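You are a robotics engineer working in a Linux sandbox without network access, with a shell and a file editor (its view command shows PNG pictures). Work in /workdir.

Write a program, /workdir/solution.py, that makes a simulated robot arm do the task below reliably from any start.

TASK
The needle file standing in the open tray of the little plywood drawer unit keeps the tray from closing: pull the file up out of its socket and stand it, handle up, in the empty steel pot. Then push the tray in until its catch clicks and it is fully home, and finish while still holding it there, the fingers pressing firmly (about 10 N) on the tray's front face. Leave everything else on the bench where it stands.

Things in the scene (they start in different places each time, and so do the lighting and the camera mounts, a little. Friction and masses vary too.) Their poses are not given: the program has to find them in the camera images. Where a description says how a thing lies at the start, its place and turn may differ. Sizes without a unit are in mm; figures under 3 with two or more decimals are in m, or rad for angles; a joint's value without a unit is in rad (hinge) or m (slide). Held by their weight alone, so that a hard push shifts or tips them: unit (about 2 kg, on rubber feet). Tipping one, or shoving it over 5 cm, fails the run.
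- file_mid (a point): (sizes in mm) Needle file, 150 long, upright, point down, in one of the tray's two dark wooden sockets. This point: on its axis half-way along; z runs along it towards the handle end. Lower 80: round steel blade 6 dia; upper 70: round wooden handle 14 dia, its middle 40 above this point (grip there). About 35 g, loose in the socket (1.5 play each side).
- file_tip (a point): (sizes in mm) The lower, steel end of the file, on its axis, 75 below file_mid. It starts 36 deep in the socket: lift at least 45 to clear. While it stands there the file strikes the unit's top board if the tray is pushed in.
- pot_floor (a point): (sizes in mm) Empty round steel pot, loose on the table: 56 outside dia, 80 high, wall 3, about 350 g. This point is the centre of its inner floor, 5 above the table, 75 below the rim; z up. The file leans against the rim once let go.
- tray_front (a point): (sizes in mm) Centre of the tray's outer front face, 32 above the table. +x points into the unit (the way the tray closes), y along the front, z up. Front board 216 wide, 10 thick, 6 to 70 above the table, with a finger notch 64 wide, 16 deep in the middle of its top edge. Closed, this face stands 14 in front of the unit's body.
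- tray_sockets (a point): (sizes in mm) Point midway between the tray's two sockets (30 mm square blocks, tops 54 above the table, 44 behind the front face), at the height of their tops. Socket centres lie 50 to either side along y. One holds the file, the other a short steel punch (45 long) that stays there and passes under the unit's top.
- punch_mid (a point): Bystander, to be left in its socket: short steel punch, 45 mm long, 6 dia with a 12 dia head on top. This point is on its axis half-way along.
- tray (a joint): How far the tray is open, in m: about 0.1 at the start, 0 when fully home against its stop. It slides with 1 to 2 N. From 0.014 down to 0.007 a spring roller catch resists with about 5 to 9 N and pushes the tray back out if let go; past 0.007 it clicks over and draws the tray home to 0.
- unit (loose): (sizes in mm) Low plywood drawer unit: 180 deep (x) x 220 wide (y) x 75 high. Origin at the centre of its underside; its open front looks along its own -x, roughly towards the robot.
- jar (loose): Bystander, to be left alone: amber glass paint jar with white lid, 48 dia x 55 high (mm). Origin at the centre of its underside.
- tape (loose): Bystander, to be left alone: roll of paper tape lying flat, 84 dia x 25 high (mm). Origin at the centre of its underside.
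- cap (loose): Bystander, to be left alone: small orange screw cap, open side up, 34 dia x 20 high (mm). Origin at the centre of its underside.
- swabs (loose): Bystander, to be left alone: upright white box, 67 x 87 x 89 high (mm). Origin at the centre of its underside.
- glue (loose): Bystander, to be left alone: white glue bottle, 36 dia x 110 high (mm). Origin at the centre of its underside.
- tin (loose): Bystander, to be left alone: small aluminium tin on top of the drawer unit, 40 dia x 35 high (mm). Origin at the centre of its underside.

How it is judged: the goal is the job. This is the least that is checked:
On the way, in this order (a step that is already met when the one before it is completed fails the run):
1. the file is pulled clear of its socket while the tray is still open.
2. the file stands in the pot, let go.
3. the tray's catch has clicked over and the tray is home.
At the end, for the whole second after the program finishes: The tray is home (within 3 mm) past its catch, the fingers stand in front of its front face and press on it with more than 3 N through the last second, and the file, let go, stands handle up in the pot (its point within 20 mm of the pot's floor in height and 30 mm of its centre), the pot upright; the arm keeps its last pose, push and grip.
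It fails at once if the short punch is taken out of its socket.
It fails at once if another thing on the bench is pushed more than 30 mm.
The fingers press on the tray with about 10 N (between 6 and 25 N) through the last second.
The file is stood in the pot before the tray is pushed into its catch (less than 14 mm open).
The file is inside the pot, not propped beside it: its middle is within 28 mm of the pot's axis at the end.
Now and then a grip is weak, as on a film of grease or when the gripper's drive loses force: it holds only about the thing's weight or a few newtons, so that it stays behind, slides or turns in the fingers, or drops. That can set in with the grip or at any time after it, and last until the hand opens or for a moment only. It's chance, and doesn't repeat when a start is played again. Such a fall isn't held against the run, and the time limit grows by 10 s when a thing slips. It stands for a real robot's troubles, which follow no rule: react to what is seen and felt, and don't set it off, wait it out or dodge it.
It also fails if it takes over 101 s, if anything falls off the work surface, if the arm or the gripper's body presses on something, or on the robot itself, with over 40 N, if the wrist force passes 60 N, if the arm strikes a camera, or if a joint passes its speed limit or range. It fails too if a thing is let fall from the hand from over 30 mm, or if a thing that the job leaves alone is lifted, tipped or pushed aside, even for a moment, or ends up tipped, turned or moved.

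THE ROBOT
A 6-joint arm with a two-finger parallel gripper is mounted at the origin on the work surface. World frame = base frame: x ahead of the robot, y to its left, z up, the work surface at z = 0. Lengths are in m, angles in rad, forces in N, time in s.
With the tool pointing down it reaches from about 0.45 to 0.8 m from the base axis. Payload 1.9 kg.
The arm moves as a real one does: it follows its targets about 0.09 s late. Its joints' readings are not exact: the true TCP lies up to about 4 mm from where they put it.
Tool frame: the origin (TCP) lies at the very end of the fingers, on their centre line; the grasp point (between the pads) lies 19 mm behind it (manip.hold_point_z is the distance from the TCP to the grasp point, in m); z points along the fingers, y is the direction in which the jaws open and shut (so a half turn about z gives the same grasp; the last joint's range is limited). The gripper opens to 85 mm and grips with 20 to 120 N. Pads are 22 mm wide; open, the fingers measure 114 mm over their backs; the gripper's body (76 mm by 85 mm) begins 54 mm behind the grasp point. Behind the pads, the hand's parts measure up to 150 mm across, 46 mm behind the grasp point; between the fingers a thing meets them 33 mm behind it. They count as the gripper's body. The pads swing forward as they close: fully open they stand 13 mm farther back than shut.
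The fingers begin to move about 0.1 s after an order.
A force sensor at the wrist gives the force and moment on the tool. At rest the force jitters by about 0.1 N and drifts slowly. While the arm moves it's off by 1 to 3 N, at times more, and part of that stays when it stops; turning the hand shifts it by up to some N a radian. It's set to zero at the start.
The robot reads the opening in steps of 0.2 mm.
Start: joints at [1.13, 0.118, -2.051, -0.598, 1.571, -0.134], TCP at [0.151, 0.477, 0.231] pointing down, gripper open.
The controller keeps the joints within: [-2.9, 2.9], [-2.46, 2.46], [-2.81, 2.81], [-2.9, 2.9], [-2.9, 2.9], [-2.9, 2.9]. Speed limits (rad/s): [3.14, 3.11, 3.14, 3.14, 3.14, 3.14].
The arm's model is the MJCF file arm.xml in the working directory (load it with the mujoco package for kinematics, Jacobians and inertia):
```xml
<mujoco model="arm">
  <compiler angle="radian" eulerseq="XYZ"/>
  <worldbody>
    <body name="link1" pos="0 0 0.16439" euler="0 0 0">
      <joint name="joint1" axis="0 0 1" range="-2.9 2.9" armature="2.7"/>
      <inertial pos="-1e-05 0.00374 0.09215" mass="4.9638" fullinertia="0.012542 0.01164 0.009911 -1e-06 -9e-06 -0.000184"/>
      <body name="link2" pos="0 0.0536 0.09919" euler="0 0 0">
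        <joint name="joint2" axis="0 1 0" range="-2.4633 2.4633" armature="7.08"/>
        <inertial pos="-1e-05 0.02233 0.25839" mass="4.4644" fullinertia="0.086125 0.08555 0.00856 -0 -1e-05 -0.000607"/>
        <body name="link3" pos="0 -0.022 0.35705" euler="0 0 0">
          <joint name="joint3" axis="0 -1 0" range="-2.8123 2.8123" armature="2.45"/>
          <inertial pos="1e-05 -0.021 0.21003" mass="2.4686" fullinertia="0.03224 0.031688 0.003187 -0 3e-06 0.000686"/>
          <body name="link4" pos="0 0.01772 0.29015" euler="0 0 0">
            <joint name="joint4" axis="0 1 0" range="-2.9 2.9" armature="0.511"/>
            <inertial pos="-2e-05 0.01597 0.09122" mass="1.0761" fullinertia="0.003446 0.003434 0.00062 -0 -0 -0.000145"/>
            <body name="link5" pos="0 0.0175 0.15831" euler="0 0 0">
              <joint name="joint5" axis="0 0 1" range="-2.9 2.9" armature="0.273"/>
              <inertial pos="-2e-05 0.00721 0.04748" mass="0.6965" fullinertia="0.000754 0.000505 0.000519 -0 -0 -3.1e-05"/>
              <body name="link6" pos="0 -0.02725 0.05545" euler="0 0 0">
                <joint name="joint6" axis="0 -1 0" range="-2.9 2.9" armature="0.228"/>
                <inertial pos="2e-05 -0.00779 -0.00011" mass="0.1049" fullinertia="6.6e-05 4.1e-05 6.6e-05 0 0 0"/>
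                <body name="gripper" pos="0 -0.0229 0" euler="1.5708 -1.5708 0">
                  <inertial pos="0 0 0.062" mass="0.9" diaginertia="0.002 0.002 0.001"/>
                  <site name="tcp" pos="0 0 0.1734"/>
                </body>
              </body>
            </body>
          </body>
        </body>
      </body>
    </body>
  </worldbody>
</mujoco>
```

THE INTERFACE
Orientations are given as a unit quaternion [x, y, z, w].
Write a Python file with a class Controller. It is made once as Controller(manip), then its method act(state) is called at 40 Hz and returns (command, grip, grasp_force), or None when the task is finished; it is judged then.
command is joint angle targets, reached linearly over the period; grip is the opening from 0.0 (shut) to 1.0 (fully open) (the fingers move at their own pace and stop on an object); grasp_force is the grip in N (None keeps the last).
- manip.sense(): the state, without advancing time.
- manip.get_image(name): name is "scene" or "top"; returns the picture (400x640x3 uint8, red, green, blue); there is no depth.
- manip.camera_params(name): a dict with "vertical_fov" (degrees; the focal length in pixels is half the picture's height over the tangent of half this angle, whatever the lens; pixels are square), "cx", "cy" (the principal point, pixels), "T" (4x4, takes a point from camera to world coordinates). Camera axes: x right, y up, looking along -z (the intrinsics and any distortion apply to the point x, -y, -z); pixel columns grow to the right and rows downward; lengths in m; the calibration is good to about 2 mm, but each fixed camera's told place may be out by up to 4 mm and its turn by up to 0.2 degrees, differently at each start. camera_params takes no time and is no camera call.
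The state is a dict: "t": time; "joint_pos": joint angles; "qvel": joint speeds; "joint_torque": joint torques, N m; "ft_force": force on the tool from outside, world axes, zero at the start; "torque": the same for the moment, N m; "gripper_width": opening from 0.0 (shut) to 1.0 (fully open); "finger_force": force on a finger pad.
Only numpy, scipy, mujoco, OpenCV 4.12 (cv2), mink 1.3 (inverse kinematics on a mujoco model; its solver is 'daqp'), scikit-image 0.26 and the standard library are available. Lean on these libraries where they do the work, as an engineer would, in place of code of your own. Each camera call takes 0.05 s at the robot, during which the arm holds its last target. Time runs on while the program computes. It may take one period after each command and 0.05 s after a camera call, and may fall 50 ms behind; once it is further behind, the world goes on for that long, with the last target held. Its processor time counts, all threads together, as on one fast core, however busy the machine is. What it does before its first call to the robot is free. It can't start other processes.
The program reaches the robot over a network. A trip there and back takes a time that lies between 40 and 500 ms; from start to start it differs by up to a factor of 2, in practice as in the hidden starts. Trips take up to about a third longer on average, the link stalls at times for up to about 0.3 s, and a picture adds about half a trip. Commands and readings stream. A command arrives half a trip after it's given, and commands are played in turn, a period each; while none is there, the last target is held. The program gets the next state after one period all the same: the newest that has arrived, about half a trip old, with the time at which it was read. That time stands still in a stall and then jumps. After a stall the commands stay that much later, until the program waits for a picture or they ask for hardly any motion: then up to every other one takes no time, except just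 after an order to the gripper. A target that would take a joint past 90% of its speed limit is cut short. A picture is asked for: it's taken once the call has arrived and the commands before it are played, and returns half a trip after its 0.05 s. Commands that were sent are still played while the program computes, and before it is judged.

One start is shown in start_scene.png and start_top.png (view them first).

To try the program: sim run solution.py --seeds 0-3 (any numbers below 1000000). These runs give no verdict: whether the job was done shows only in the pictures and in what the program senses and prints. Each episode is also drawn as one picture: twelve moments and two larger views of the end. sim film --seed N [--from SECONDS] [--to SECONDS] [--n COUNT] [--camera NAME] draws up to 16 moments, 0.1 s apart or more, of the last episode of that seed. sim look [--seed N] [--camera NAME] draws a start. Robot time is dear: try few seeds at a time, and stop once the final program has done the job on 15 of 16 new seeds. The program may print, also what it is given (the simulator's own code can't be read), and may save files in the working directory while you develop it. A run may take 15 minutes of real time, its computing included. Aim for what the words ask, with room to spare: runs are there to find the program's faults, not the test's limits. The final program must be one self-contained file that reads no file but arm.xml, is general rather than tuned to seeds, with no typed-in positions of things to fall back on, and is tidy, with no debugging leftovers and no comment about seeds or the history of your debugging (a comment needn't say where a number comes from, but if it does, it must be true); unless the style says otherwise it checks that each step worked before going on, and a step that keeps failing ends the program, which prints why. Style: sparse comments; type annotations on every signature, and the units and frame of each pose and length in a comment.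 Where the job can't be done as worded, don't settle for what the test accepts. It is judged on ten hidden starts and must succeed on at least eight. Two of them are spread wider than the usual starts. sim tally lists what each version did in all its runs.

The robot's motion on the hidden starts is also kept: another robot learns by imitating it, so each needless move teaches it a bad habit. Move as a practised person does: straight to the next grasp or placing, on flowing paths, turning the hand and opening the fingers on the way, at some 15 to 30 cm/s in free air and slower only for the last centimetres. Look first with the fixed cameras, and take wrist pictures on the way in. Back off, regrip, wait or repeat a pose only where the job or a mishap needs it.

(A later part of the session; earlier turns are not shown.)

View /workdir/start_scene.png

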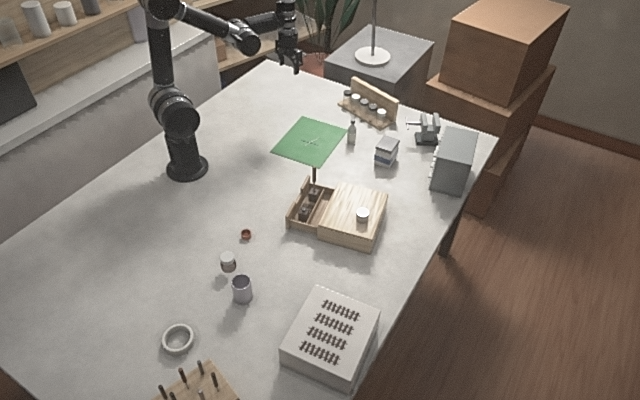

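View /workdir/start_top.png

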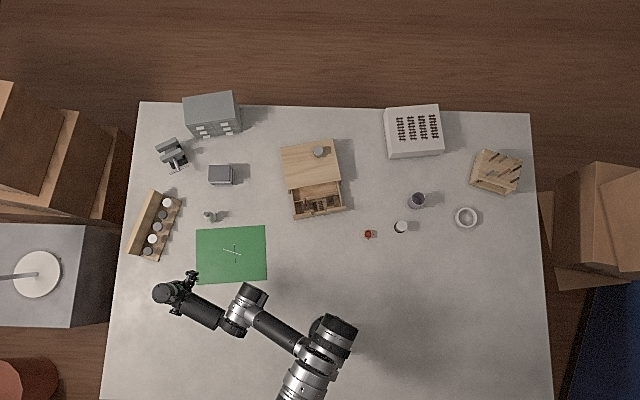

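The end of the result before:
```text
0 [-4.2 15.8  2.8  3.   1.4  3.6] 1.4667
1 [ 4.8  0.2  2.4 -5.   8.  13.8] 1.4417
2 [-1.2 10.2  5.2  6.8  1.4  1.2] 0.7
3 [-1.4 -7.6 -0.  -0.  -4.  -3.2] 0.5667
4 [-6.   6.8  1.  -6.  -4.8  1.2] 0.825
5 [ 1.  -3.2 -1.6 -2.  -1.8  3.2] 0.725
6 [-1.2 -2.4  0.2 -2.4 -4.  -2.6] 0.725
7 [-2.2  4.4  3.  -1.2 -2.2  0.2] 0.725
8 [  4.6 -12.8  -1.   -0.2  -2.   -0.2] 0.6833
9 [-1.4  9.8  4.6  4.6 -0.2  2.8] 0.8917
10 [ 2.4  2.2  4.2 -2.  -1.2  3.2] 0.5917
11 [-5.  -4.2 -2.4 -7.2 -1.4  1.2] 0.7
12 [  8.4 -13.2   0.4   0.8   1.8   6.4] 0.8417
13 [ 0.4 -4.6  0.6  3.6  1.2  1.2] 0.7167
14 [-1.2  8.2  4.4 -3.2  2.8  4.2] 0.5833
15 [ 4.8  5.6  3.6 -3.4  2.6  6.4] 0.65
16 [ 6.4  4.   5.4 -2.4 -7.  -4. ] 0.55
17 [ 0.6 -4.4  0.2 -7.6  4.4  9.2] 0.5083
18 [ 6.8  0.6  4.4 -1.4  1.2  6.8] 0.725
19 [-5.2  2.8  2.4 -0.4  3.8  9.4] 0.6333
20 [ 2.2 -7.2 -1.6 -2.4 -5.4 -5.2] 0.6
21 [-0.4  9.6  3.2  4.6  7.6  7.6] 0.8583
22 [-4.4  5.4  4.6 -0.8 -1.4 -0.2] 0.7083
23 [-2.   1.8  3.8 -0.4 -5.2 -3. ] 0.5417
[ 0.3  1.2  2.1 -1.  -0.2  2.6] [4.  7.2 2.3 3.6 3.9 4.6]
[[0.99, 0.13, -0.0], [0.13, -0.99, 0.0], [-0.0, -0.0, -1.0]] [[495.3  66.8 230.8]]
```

```bash
cd /workdir; cat > t3.py <<'E'
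import pickle,cv2,numpy as np
def proj(p,X):
    T=p['T'];c=(X-T[:3,3])@T[:3,:3];f=200/np.tan(np.radians(p['vertical_fov'])/2)
    return np.stack([p['cx']+f*c[...,0]/-c[...,2],p['cy']-f*c[...,1]/-c[...,2]],-1)
r=[];r2=[]
for s in (0,10,14):
    d=pickle.load(open(f'data/s{s}.pkl','rb'));p=d['scene_p']
    v=p['T'][:3,3]*[1,1,0];v/=np.linalg.norm(v);side=np.cross([0,0,1],v)
    z,a=np.meshgrid(np.arange(.2,-.1,-.0004),np.arange(-.12,.12,.0004),indexing='ij')
    uv=proj(p,a[...,None]*side+z[...,None]*[0,0,1]).astype('f')
    im=cv2.remap(d['scene'][0],uv[...,0],uv[...,1],cv2.INTER_CUBIC)[...,::-1]
    r.append((255*(im/255)**.6).astype('u1'))
    z,a=np.meshgrid(np.arange(-.12,.12,.0004),np.arange(-.12,.12,.0004),indexing='ij')
    uv=proj(p,a[...,None]*side+z[...,None]*v).astype('f')
    im=cv2.remap(d['scene'][0],uv[...,0],uv[...,1],cv2.INTER_CUBIC)[...,::-1]
    r2.append((255*(im/255)**.6).astype('u1'))
cv2.imwrite('pics/a.png',np.vstack([np.hstack(r),np.hstack(r2)]))
E
python t3.py
```

View /workdir/pics/a.png

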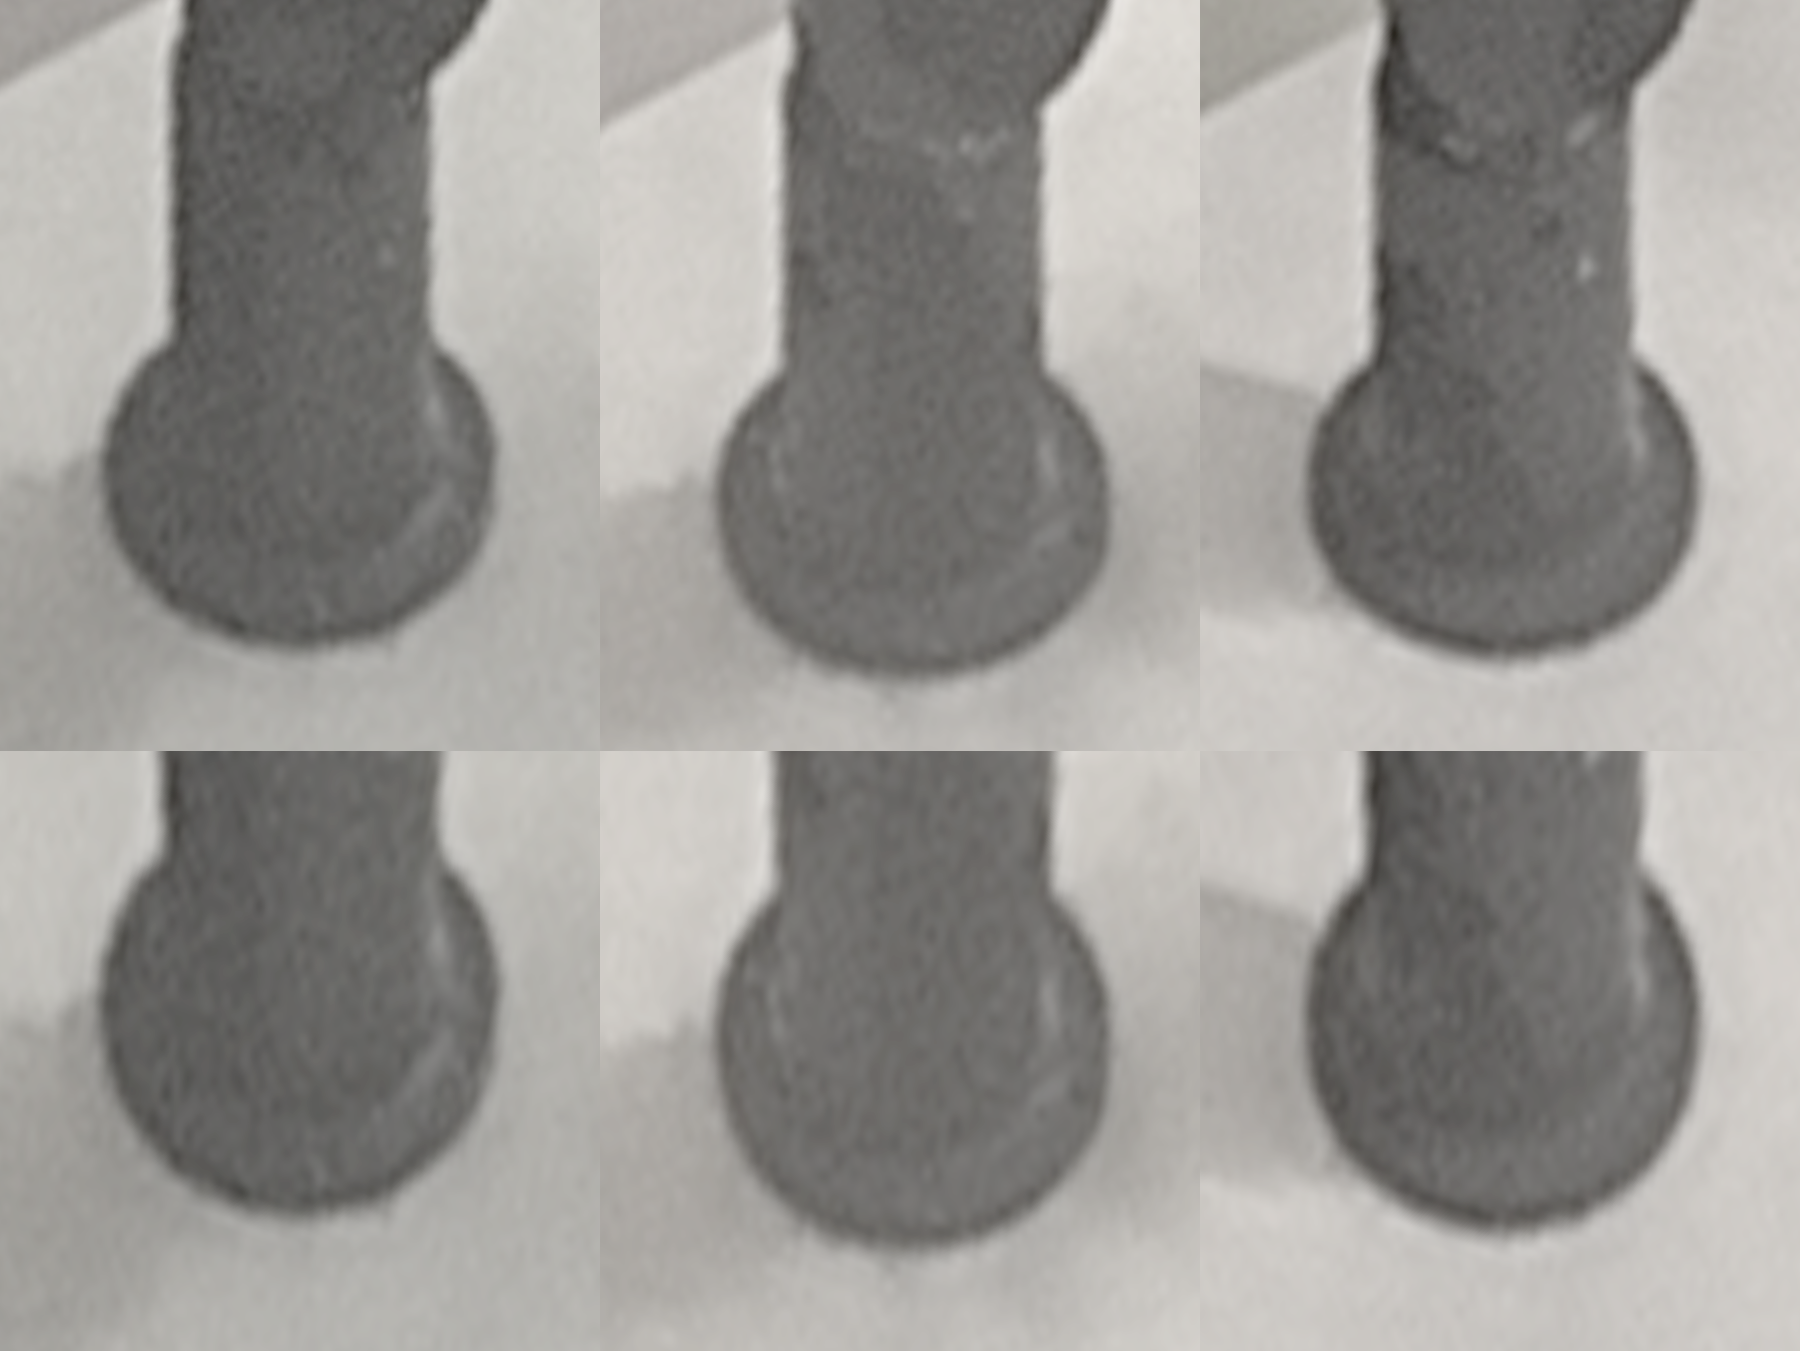

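```bash
cd /workdir; cat > perc.py <<'E'
"""Stand the needle file in the steel pot, then push the tray home and hold it there.

Units are m, rad, s and N, and poses are in the world (base) frame, unless a comment
says otherwise. Picture positions are (column, row) in pixels.
"""
from __future__ import annotations

import itertools
from collections import deque
from dataclasses import dataclass
from typing import Any, Callable, Generator, Sequence

import cv2
import mujoco
import numpy as np
from scipy import ndimage
from scipy.optimize import least_squares, minimize
from scipy.spatial.transform import Rotation, Slerp

Array = np.ndarray
Edges = tuple[Array, Array]  # points on an outline (m, world) and its unit tangents there

UP = np.array([0.0, 0.0, 1.0])

# Sizes in m, each in the thing's own frame; heights are above the table.
UNIT_HALF_DEPTH, UNIT_HALF_WIDTH, UNIT_HEIGHT = 0.090, 0.110, 0.075
BOARD_PROUD, BOARD_THICK, BOARD_HALF_WIDTH = 0.014, 0.010, 0.108
BOARD_BOTTOM, BOARD_TOP, NOTCH_HALF_WIDTH = 0.006, 0.070, 0.032
SOCKET_SETBACK, SOCKET_SIDE, SOCKET_TOP, SOCKET_DEPTH = 0.044, 0.050, 0.054, 0.036
FILE_LENGTH, BLADE_LENGTH, BLADE_RADIUS, HANDLE_RADIUS = 0.150, 0.080, 0.003, 0.007
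POT_RADIUS, POT_HEIGHT, POT_WALL, POT_FLOOR = 0.028, 0.080, 0.003, 0.005
FOOT_RADIUS = 0.079  # the robot's base flange, measured in the scene pictures


class Failure(Exception):
    """A step that cannot be done."""


def unit_vector(v: Array) -> Array:
    return v / np.maximum(np.linalg.norm(v, axis=-1, keepdims=True), 1e-12)


def heading(angle: Array | float) -> Array:
    """Level unit vectors (world) at the given angles (rad) from +x."""
    return np.stack([np.cos(angle), np.sin(angle), np.zeros_like(angle)], axis=-1)


def at_height(point: Array, z: float) -> Array:
    """The point (m, world) moved to height z (m)."""
    return np.array([point[0], point[1], z])


class Camera:
    """A fixed pinhole camera; pos (m) and rot place it in the world."""

    def __init__(self, params: dict[str, Any]) -> None:
        pose = np.asarray(params["T"], float)
        self.told_pos, self.told_rot = pose[:3, 3], pose[:3, :3]
        self.pos, self.rot = self.told_pos, self.told_rot
        self.focal = 200.0 / np.tan(np.radians(params["vertical_fov"]) / 2)
        self.centre = np.array([params["cx"], params["cy"]]) - 0.5

    def correct(self, error: Array) -> None:
        """Offset the told pose by a shift (m) and a rotation vector (rad), world axes."""
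        self.pos = self.told_pos + error[:3]
        self.rot = Rotation.from_rotvec(error[3:]).as_matrix() @ self.told_rot

    def project(self, points: Array) -> Array:
        """Pixels of points (m, world)."""
        local = (points - self.pos) @ self.rot
        return self.centre + self.focal * local[..., :2] / local[..., 2:] * [-1.0, 1.0]


class View:
    """One picture with its camera."""

    def __init__(self, camera: Camera, rgb: Array) -> None:
        self.camera = camera
        self.colour = np.log(rgb.astype(np.float32) + 8)
        self.light = self.colour.mean(axis=2)
        self.warmth = self.colour[..., 0] - self.colour[..., 2]
        self.grey = rgb.mean(axis=2, dtype=np.float32) / np.float32(rgb.mean())

    def sample(self, layer: Array, points: Array) -> Array:
        """Values of a picture layer at a 2-D array of points (m, world)."""
        pixels = self.camera.project(points).astype(np.float32)
        return cv2.remap(layer, pixels, None, cv2.INTER_CUBIC, borderMode=cv2.BORDER_REPLICATE)

    def gradients(self, blur: float) -> Array:
        """Column and row gradients of brightness and warmth, blurred by so many pixels."""
        smooth = cv2.GaussianBlur(np.dstack([self.grey, 2 * self.warmth]), (0, 0), blur)
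        return np.dstack([cv2.Scharr(smooth, -1, 1, 0), cv2.Scharr(smooth, -1, 0, 1)]) / 32

    def edge_strength(self, gradients: Array, edges: Edges) -> float:
        points, tangents = edges
        along = unit_vector(self.camera.project(points + 1e-3 * tangents) - self.camera.project(points))
        g = self.sample(gradients, points[None])[0]
        across = g[:, :2] * along[:, 1:] - g[:, 2:] * along[:, :1]
        return float(np.mean(((across ** 2).sum(axis=1) + 1e-4) ** 0.25))

    def fit(self, outline: Callable[[Array], Edges], guess: Array, steps: Sequence[float]) -> Array:
        """The parameters near the guess that lay the outline on the picture's edges."""
        for blur in (1.8, 0.7):
            g = self.gradients(blur)
            guess = maximise(lambda x: self.edge_strength(g, outline(x)), guess, np.array(steps) * blur)
        return guess


def maximise(score: Callable[[Array], float], guess: Array, steps: Array) -> Array:
    n = len(guess)
    options = {"initial_simplex": np.vstack([np.zeros(n), np.eye(n)]), "xatol": 0.03, "fatol": 1.0}
    best = minimize(lambda x: -score(guess + x * steps), np.zeros(n), method="Nelder-Mead", options=options)
    return guess + best.x * steps


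def bench_grid(z: float, cell: float) -> Array:
    """Points (m, world) at height z, a cell (m) apart, covering the bench ahead of the robot."""
    x, y = np.meshgrid(np.arange(0.1, 1.0, cell), np.arange(-0.85, 0.85, cell), indexing="ij")
    return np.dstack([x, y, np.full_like(x, z)])


def arc(centre: Array, radius: float, angles: Array) -> Edges:
    """Part of a level circle: centre (m, world), radius (m), angles (rad from +x)."""
    return centre + radius * heading(angles), heading(angles + np.pi / 2)


def join(parts: Sequence[Edges]) -> Edges:
    return np.vstack([p[0] for p in parts]), np.vstack([p[1] for p in parts])


def segment(a: Sequence[float], b: Sequence[float]) -> Edges:
    """A straight edge between two points (m, any one frame)."""
    span = np.subtract(b, a)
    n = max(int(np.linalg.norm(span) / 0.005), 1)
    return a + span * (np.arange(n)[:, None] + 0.5) / n, np.tile(unit_vector(span), (n, 1))


class Unit:
    """The drawer unit, from its x, y (m, world), its yaw (rad) and the tray's opening (m)."""

    def __init__(self, pose: Array) -> None:
        self.pose = pose
        self.origin, self.opening = at_height(pose, 0.0), float(pose[3])
        self.inward, self.sideways = heading(pose[2]), heading(pose[2] + np.pi / 2)
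        self.axes = np.array([self.inward, self.sideways, UP])
        self.front = -UNIT_HALF_DEPTH - BOARD_PROUD - self.opening  # tray face: m, unit's x

    def to_world(self, points: Sequence[Any]) -> Array:
        """Points (m) from the unit's frame to the world."""
        return self.origin + np.asarray(points) @ self.axes

    def socket_floor(self, side: int) -> Array:
        """Where the file's tip rests (m, world) in the socket on the unit's +y or -y side."""
        return self.to_world([self.front + SOCKET_SETBACK, side * SOCKET_SIDE, SOCKET_TOP - SOCKET_DEPTH])

    def corners(self) -> Array:
        """Upper corners (m, world) of the body and of the tray's front board."""
        body = [[x * UNIT_HALF_DEPTH, y * UNIT_HALF_WIDTH, UNIT_HEIGHT] for x in (-1, 1) for y in (-1, 1)]
        return self.to_world(body + [[self.front, y * BOARD_HALF_WIDTH, BOARD_TOP] for y in (-1, 1)])


def unit_outline(camera: Camera, guess: Unit) -> Callable[[Array], Edges]:
    """The unit's edges that this camera sees, as a function of the unit's pose."""
    eye = guess.axes @ (camera.pos - guess.origin)  # m, unit frame, as are the edges below
    d, w, h = UNIT_HALF_DEPTH, UNIT_HALF_WIDTH, UNIT_HEIGHT
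    body = [segment([s * d, -w, h], [s * d, w, h]) for s in (-1, 1)]
    body += [segment([-d, s * w, h], [d, s * w, h]) for s in (-1, 1)]
    body += [segment([x * d, y * w, 0.01], [x * d, y * w, h])
             for x in (-1, 1) for y in (-1, 1) if y * eye[1] > 3 * w or (x > 0 and eye[0] > 2 * d)]
    f, b = -d - BOARD_PROUD, BOARD_HALF_WIDTH
    board = [segment([x, s * NOTCH_HALF_WIDTH, BOARD_TOP], [x, s * b, BOARD_TOP])
             for x in (f, f + BOARD_THICK) for s in (-1, 1)]
    board += [segment([f, s * b, BOARD_BOTTOM], [f, s * b, BOARD_TOP]) for s in (-1, 1) if s * eye[1] > 3 * w]
    if eye[0] < guess.front:
        board.append(segment([f, -b, BOARD_BOTTOM], [f, b, BOARD_BOTTOM]))
    points, tangents = join(body + board)
    slide = np.outer(points[:, 0] < -d - 1e-4, [-1.0, 0.0, 0.0])

    def outline(pose: Array) -> Edges:
        unit = Unit(pose)
        return unit.to_world(points + unit.opening * slide), tangents @ unit.axes

    return outline


def pot_outline(camera: Camera, xy: Array) -> Edges:
    """The rim, sides and near bottom edge of the pot standing at xy (m, world)."""
    foot = at_height(xy, 0.0)
    facing = np.arctan2(*(camera.pos - foot)[1::-1])
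    sides = foot + POT_RADIUS * heading(facing + np.array([-0.5, 0.5]) * np.pi)
    near, far = facing + np.linspace(-1.3, 1.3, 14), facing + np.pi + np.linspace(-1.3, 1.3, 14)
    return join([arc(foot + POT_HEIGHT * UP, POT_RADIUS - POT_WALL, near),
                 arc(foot + POT_HEIGHT * UP, POT_RADIUS - POT_WALL / 2, far),
                 arc(foot, POT_RADIUS, near),
                 *(segment(p, p + POT_HEIGHT * UP) for p in sides)])


def spot_unit(top: View) -> Unit:
    """A rough pose of the unit: the wood-coloured patch of its size in the top picture."""
    cell = 0.003  # m
    grid = bench_grid(BOARD_TOP, cell)
    warmth = cv2.GaussianBlur(top.sample(top.warmth, grid), (0, 0), 1.0)
    redness = top.sample(top.colour[..., 0] - top.colour[..., 1], grid)
    wood = (warmth > np.median(warmth) + 0.12) & (redness > np.median(redness))
    wood = cv2.morphologyEx(wood.astype(np.uint8), cv2.MORPH_OPEN, np.ones((5, 5), np.uint8))
    wood = cv2.resize(wood.astype(np.float32), None, fx=0.5, fy=0.5, interpolation=cv2.INTER_AREA)
    grid = cv2.resize(grid, None, fx=0.5, fy=0.5, interpolation=cv2.INTER_AREA)
    offsets = np.moveaxis(np.mgrid[-38:39, -38:39], 0, -1) * 2 * cell
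    found = []
    for yaw, opening in itertools.product(np.radians(np.arange(-60, 61, 2)), (0.08, 0.09, 0.1, 0.11, 0.12)):
        overhang = (BOARD_PROUD + opening) / 2
        outside = np.maximum(np.abs(offsets @ heading(yaw)[:2]) - UNIT_HALF_DEPTH - overhang - 0.005,
                             np.abs(offsets @ heading(yaw + np.pi / 2)[:2]) - UNIT_HALF_WIDTH)
        kernel = (np.clip(-outside / cell, -1, 1) * (outside < 0.03)).astype(np.float32)
        match = cv2.filter2D(wood, -1, kernel, borderType=cv2.BORDER_CONSTANT) / kernel[kernel > 0].sum()
        best = np.unravel_index(match.argmax(), match.shape)
        origin = grid[best] + (overhang + 0.003) * heading(yaw)
        found.append((match[best], origin[0], origin[1], yaw, opening))
    score, *pose = max(found)
    if score < 0.65:
        raise Failure("the drawer unit is not to be seen")
    return Unit(np.array(pose))


def spot_pot(views: Sequence[View], unit: Unit) -> Array:
    """A rough x, y (m, world) of the pot: a dark, colourless mouth at rim height in both views."""
    cell = 0.004  # m
    grid = bench_grid(POT_HEIGHT, cell)
    ring = np.rint(heading(np.arange(16) * np.pi / 8)[:, :2] * 1.25 * POT_RADIUS / cell).astype(int)
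    scores = []
    for view in views:
        light = cv2.GaussianBlur(view.sample(view.light, grid), (0, 0), 1.0)
        steps = np.sort([np.roll(light, r, (0, 1)) - np.roll(light, np.fix(r / 2.2).astype(int), (0, 1))
                         for r in ring], axis=0)
        warmth = cv2.blur(view.sample(view.warmth, grid), (7, 7))
        score = steps[:10].mean(axis=0) - 2 * np.maximum(warmth - np.median(warmth) - 0.05, 0)
        scores.append(cv2.dilate(score, np.ones((3, 3), np.uint8)))
    score = np.min(scores, axis=0) + 0.25 * np.sum(scores, axis=0)
    reach = np.linalg.norm(grid[..., :2], axis=2)
    score[(reach < 0.33) | (reach > 0.88) | (np.linalg.norm(grid - unit.origin, axis=2) < 0.14)] = 0
    if score.max() < 0.12:
        raise Failure("the pot is not to be seen")
    spot_pot.dbg = score, grid
    return grid[np.unravel_index(score.argmax(), score.shape)][:2]


def survey(views: Sequence[View]) -> tuple[Unit, Array]:
    """Find the unit and the pot's foot (m, world) in the scene and top views.

    The cameras' told poses are corrected on the way, so that both agree on these two
    things and the scene camera sees the robot's foot at the origin.
    """
    scene, top = views
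    rough_unit = spot_unit(top)
    rough_pot = spot_pot(views, rough_unit)
    steps = (0.003, 0.003, 0.015, 0.003)
    from_top = top.fit(unit_outline(top.camera, rough_unit), rough_unit.pose, steps)
    poses = [scene.fit(unit_outline(scene.camera, rough_unit), from_top, steps), from_top]
    pots = [v.fit(lambda xy: pot_outline(v.camera, xy), rough_pot, steps[:2]) for v in views]
    near = np.arctan2(*scene.camera.pos[1::-1]) + np.linspace(-1.5, 1.5, 60)
    foot = scene.fit(lambda xy: arc(at_height(xy, 0.0), FOOT_RADIUS, near), np.zeros(2), steps[:2])

    def marks(pose: Array, pot: Array) -> Array:
        return np.vstack([Unit(pose).corners(), at_height(pot, 0.7 * POT_HEIGHT)])

    seen = [v.camera.project(marks(pose, pot)) for v, pose, pot in zip(views, poses, pots)]
    foot_seen = scene.camera.project(at_height(foot, 0.0))

    def misfit(x: Array) -> Array:
        scene.camera.correct(x[6:12])
        top.camera.correct(x[12:])
        errors = [(v.camera.project(marks(x[:4], x[4:6])) - s).ravel() / 0.5 for v, s in zip(views, seen)]
        return np.concatenate([*errors, (scene.camera.project(np.zeros(3)) - foot_seen) / 0.2, x[6:] / 0.002])

    x = least_squares(misfit, np.concatenate([from_top, pots[1], np.zeros(12)]), loss="soft_l1", x_scale=0.002).x
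    survey.dbg = rough_unit.pose, poses, pots, foot, misfit(x)
    if np.abs(misfit(x)).max() > 8:
        raise Failure("the two cameras disagree about the unit or the pot")
    return Unit(x[:4]), at_height(x[4:6], 0.0)
E
cat > t4.py <<'E'
import pickle,sys,time,glob
from perc import *
from scipy.ndimage import gaussian_filter1d as gf
np.set_printoptions(precision=1,suppress=True,linewidth=220)
cv2.setNumThreads(1)
T=[];A=[]
for s in range(int(sys.argv[1]),int(sys.argv[2])):
    d=pickle.load(open(f'data/s{s}.pkl','rb'));t=time.process_time()
    V=[View(Camera(d[n+'_p']),d[n][0]) for n in ('scene','top')]
    u,pot=survey(V);t=time.process_time()-t
    r,poses,pots,foot,mis=survey.dbg;sc,g=spot_pot.dbg
    e=[]
    for n,v in zip(('scene','top'),V):
        o=np.arange(-.025,.025,.0002)
        for a,b,nn in (((.95,-.15),(.95,.3),(1,0)),((.55,.85),(.9,.85),(0,1)),((.3,-.85),(.9,-.85),(0,1)))[:1 if n=='scene' else 3]:
            P=np.linspace(a,b,150)[:,None]+o[None,:,None]*np.array(nn);P=np.dstack([P,0*P[...,0]])
            e.append(o[np.argmax(abs(gf(v.sample(v.grey,P).mean(0),8,order=1)))]*1e3)
    e=np.array([e[0],e[1],(e[2]+e[3])/2])
    A.append(np.r_[e,foot*1e3,(poses[0]-poses[1])*1e3,(pots[0]-pots[1])*1e3,(r-poses[1])*1e3])
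    print(s,'%.2f'%t,u.pose*1e3,pot[:2]*1e3,'d',(poses[0]-poses[1])*1e3,(pots[0]-pots[1])*1e3,'pot %.2f %.2f'%(sc.max(),sc[np.linalg.norm(g[...,:2]-pot[:2],axis=2)>.04].max()),'mis %.1f'%abs(mis).max(),e)
    row=[]
    for n,v in zip(('scene','top'),V):
        for pts,W in ((unit_outline(v.camera,u)(u.pose)[0],330),(pot_outline(v.camera,pot)[0],150)):
            k=3 if n=='scene' else 3.5
            uv=v.camera.project(pts);c=(uv.min(0)+uv.max(0))/2
            M=np.array([[k,0,W/2-k*c[0]],[0,k,150-k*c[1]]]);im=cv2.warpAffine(d[n][0][...,::-1],M,(W,300),flags=cv2.INTER_CUBIC)
            for p in np.rint(uv*k+M[:,2]).astype(int): cv2.circle(im,tuple(map(int,p)),0,(255,0,0))
            row.append(im)
    T.append(np.hstack(row))
print(np.mean(A,0));print(np.std(A,0))
cv2.imwrite('pics/a.png',np.vstack([np.hstack(T[i:i+2]) for i in range(0,8,2)]))
E
python t4.py 0 24
```

View /workdir/pics/a.png

```text
0 1.54 [ 648.    56.4 -144.2   99.9] [ 542.2 -369.4] d [-4.7  4.3 -2.6 -1.5] [-5.1  3.5] pot 0.68 0.21 mis 1.0 [ 0.4 -0.4 -0.1]
1 1.45 [713.9 137.6 330.8  82.6] [ 634.4 -197. ] d [ 7.7 -6.9  0.7 -9.1] [ 8.1 -6.9] pot 1.25 0.20 mis 2.5 [ 3.8 -1.4  3.1]
2 1.37 [ 690.2  169.  -103.7   98.3] [ 502.6 -272.7] d [-3.4  4.8 -0.  -1.9] [-3.9  4.1] pot 1.11 0.23 mis 1.0 [-1.2 -1.  -0.1]
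3 1.43 [682.5 -22.8 142.6 100.1] [ 438.6 -182.8] d [ 2.3  2.5  5.1 -2. ] [2.  1.7] pot 0.93 0.17 mis 0.9 [-1.  -1.6 -0.7]
4 1.45 [ 725.5   76.1 -111.9   99.5] [ 449.9 -261.7] d [ 2.2  6.2  2.6 -1.2] [3.3 5.6] pot 0.91 0.19 mis 1.2 [-1.4 -2.2  0.7]
5 1.44 [751.4  88.6 -10.   99.5] [ 575.3 -297.1] d [ 3.  -0.3  6.2 -0.4] [ 4.7 -1.4] pot 0.99 0.35 mis 0.8 [ 4.  -0.4 -0.3]
6 1.49 [711.7  62.   34.3  99.5] [ 518.5 -339.2] d [ 5.7  4.1  4.2 -1.6] [7.8 1.7] pot 0.67 0.32 mis 0.9 [-1.4 -0.  -0.6]
7 1.54 [697.2 204.2 -33.5  99.8] [ 458.2 -294.3] d [ 2.8  3.7 -5.3 -2. ] [1.8 5.2] pot 1.05 0.22 mis 0.6 [-1.  -0.8 -0.5]
8 1.54 [696.7 197.1 245.7  96.9] [ 428.2 -367.3] d [13.  -3.7  6.1  9.2] [10.2 -1. ] pot 0.80 0.20 mis 2.2 [-1.  -0.  -2.7]
9 1.29 [711.5  -3.4 238.1  99.7] [ 473.1 -441.1] d [-2.9  4.   3.4  0.7] [-2.8  4.3] pot 0.95 0.25 mis 0.6 [-0.  -1.4 -0.6]
10 1.48 [740.2  56.  -74.7  99.5] [ 528.  -483.5] d [ 7.   5.   6.  -2.4] [8.6 3.5] pot 0.78 0.19 mis 1.5 [-1.4 -2.   1.2]
11 1.52 [ 646.2   10.4 -134.1   99.7] [ 403.8 -207.2] d [ 4.  -1.5  3.  -2.7] [ 3.9 -2. ] pot 0.86 0.22 mis 1.5 [-0.8 -2.  -1. ]
12 1.37 [649.8 123.  -71.2 102.2] [ 567.3 -154.6] d [10.1 -6.2 -2.6  1.6] [ 9.2 -5.7] pot 0.77 0.26 mis 2.0 [ 3.4 -0.   0.7]
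13 1.39 [693.8 180.2 -22.3  99.7] [ 430.1 -374.8] d [ 0.2 -1.   5.4 -2. ] [-0.4 -0.9] pot 0.82 0.25 mis 0.6 [-0.2 -0.8 -1.1]
14 1.50 [729.3 -21.5 279.8 100.1] [ 414. -314.] d [4.2 1.9 5.8 0.4] [3.4 3. ] pot 0.89 0.26 mis 0.8 [-0.  -1.6  0.7]
15 1.36 [ 664.5  108.3 -128.8   99.7] [ 421.9 -343.2] d [ 7.4 -0.4 -0.8 -1.6] [ 8.  -0.2] pot 0.79 0.20 mis 0.9 [ 3.4 -1.   0.1]
16 1.50 [682.  135.6  26.6 106.9] [ 469.  -465.8] d [8.9 7.9 5.8 9.8] [8.9 9.5] pot 0.86 0.29 mis 3.0 [ 3.4 -2.  -2.7]
17 1.28 [682.1 -50.8  35.6  99.9] [ 342.7 -324.3] d [10.9 -6.3  2.6 -4. ] [12.2 -6.7] pot 0.96 0.20 mis 1.7 [-1.2 -1.6  0.5]
18 1.43 [ 625.2  207.9 -114.1   99.7] [ 489.4 -426.6] d [11.3 -0.7 -1.8 -1.5] [ 8.6 -1.2] pot 0.88 0.23 mis 1.8 [ 0.8 -0.6  0.1]
19 1.36 [ 715.2  107.7 -116.2   98.4] [ 421.  -355.1] d [-1.7 -2.6  0.2 -2.4] [-4.1 -4. ] pot 0.98 0.15 mis 0.8 [-1.8 -2.4  0.1]
20 1.30 [656.2  -9.3 109.5  99.7] [ 432.4 -262.2] d [ 8.1  1.7  0.4 -1.4] [9.4 2.8] pot 0.74 0.25 mis 1.2 [ 0.2 -0.4 -1.9]
21 1.52 [ 627.6   12.8 -105.2  100.1] [ 383.5 -344.3] d [-2.1 -0.2 -1.  -3.7] [-1.8 -2.2] pot 1.13 0.19 mis 0.8 [0.6 0.4 1.8]
22 1.36 [700.8 -13.1 174.9 100.2] [ 538.  -246.8] d [ 1.8  4.9  4.6 -0.9] [5.3 2.1] pot 0.68 0.56 mis 0.8 [-2.8 -0.4 -1.7]
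23 1.26 [694.7 109.4 -93.6  98.9] [ 496.6 -329. ] d [ 3.   6.8  4.7 -2.3] [3.8 7.1] pot 0.69 0.17 mis 0.8 [-2.  -0.8 -1.5]
[ 0.1 -1.  -0.3  2.9  0.6  4.1  1.2  2.2 -0.9  4.2  0.9 -1.  -2.2  1.1  3.8]
[ 2.   0.8  1.3  5.1  3.5  4.9  4.2  3.3  3.7  5.   4.2  4.2  2.  13.   6.2]
```

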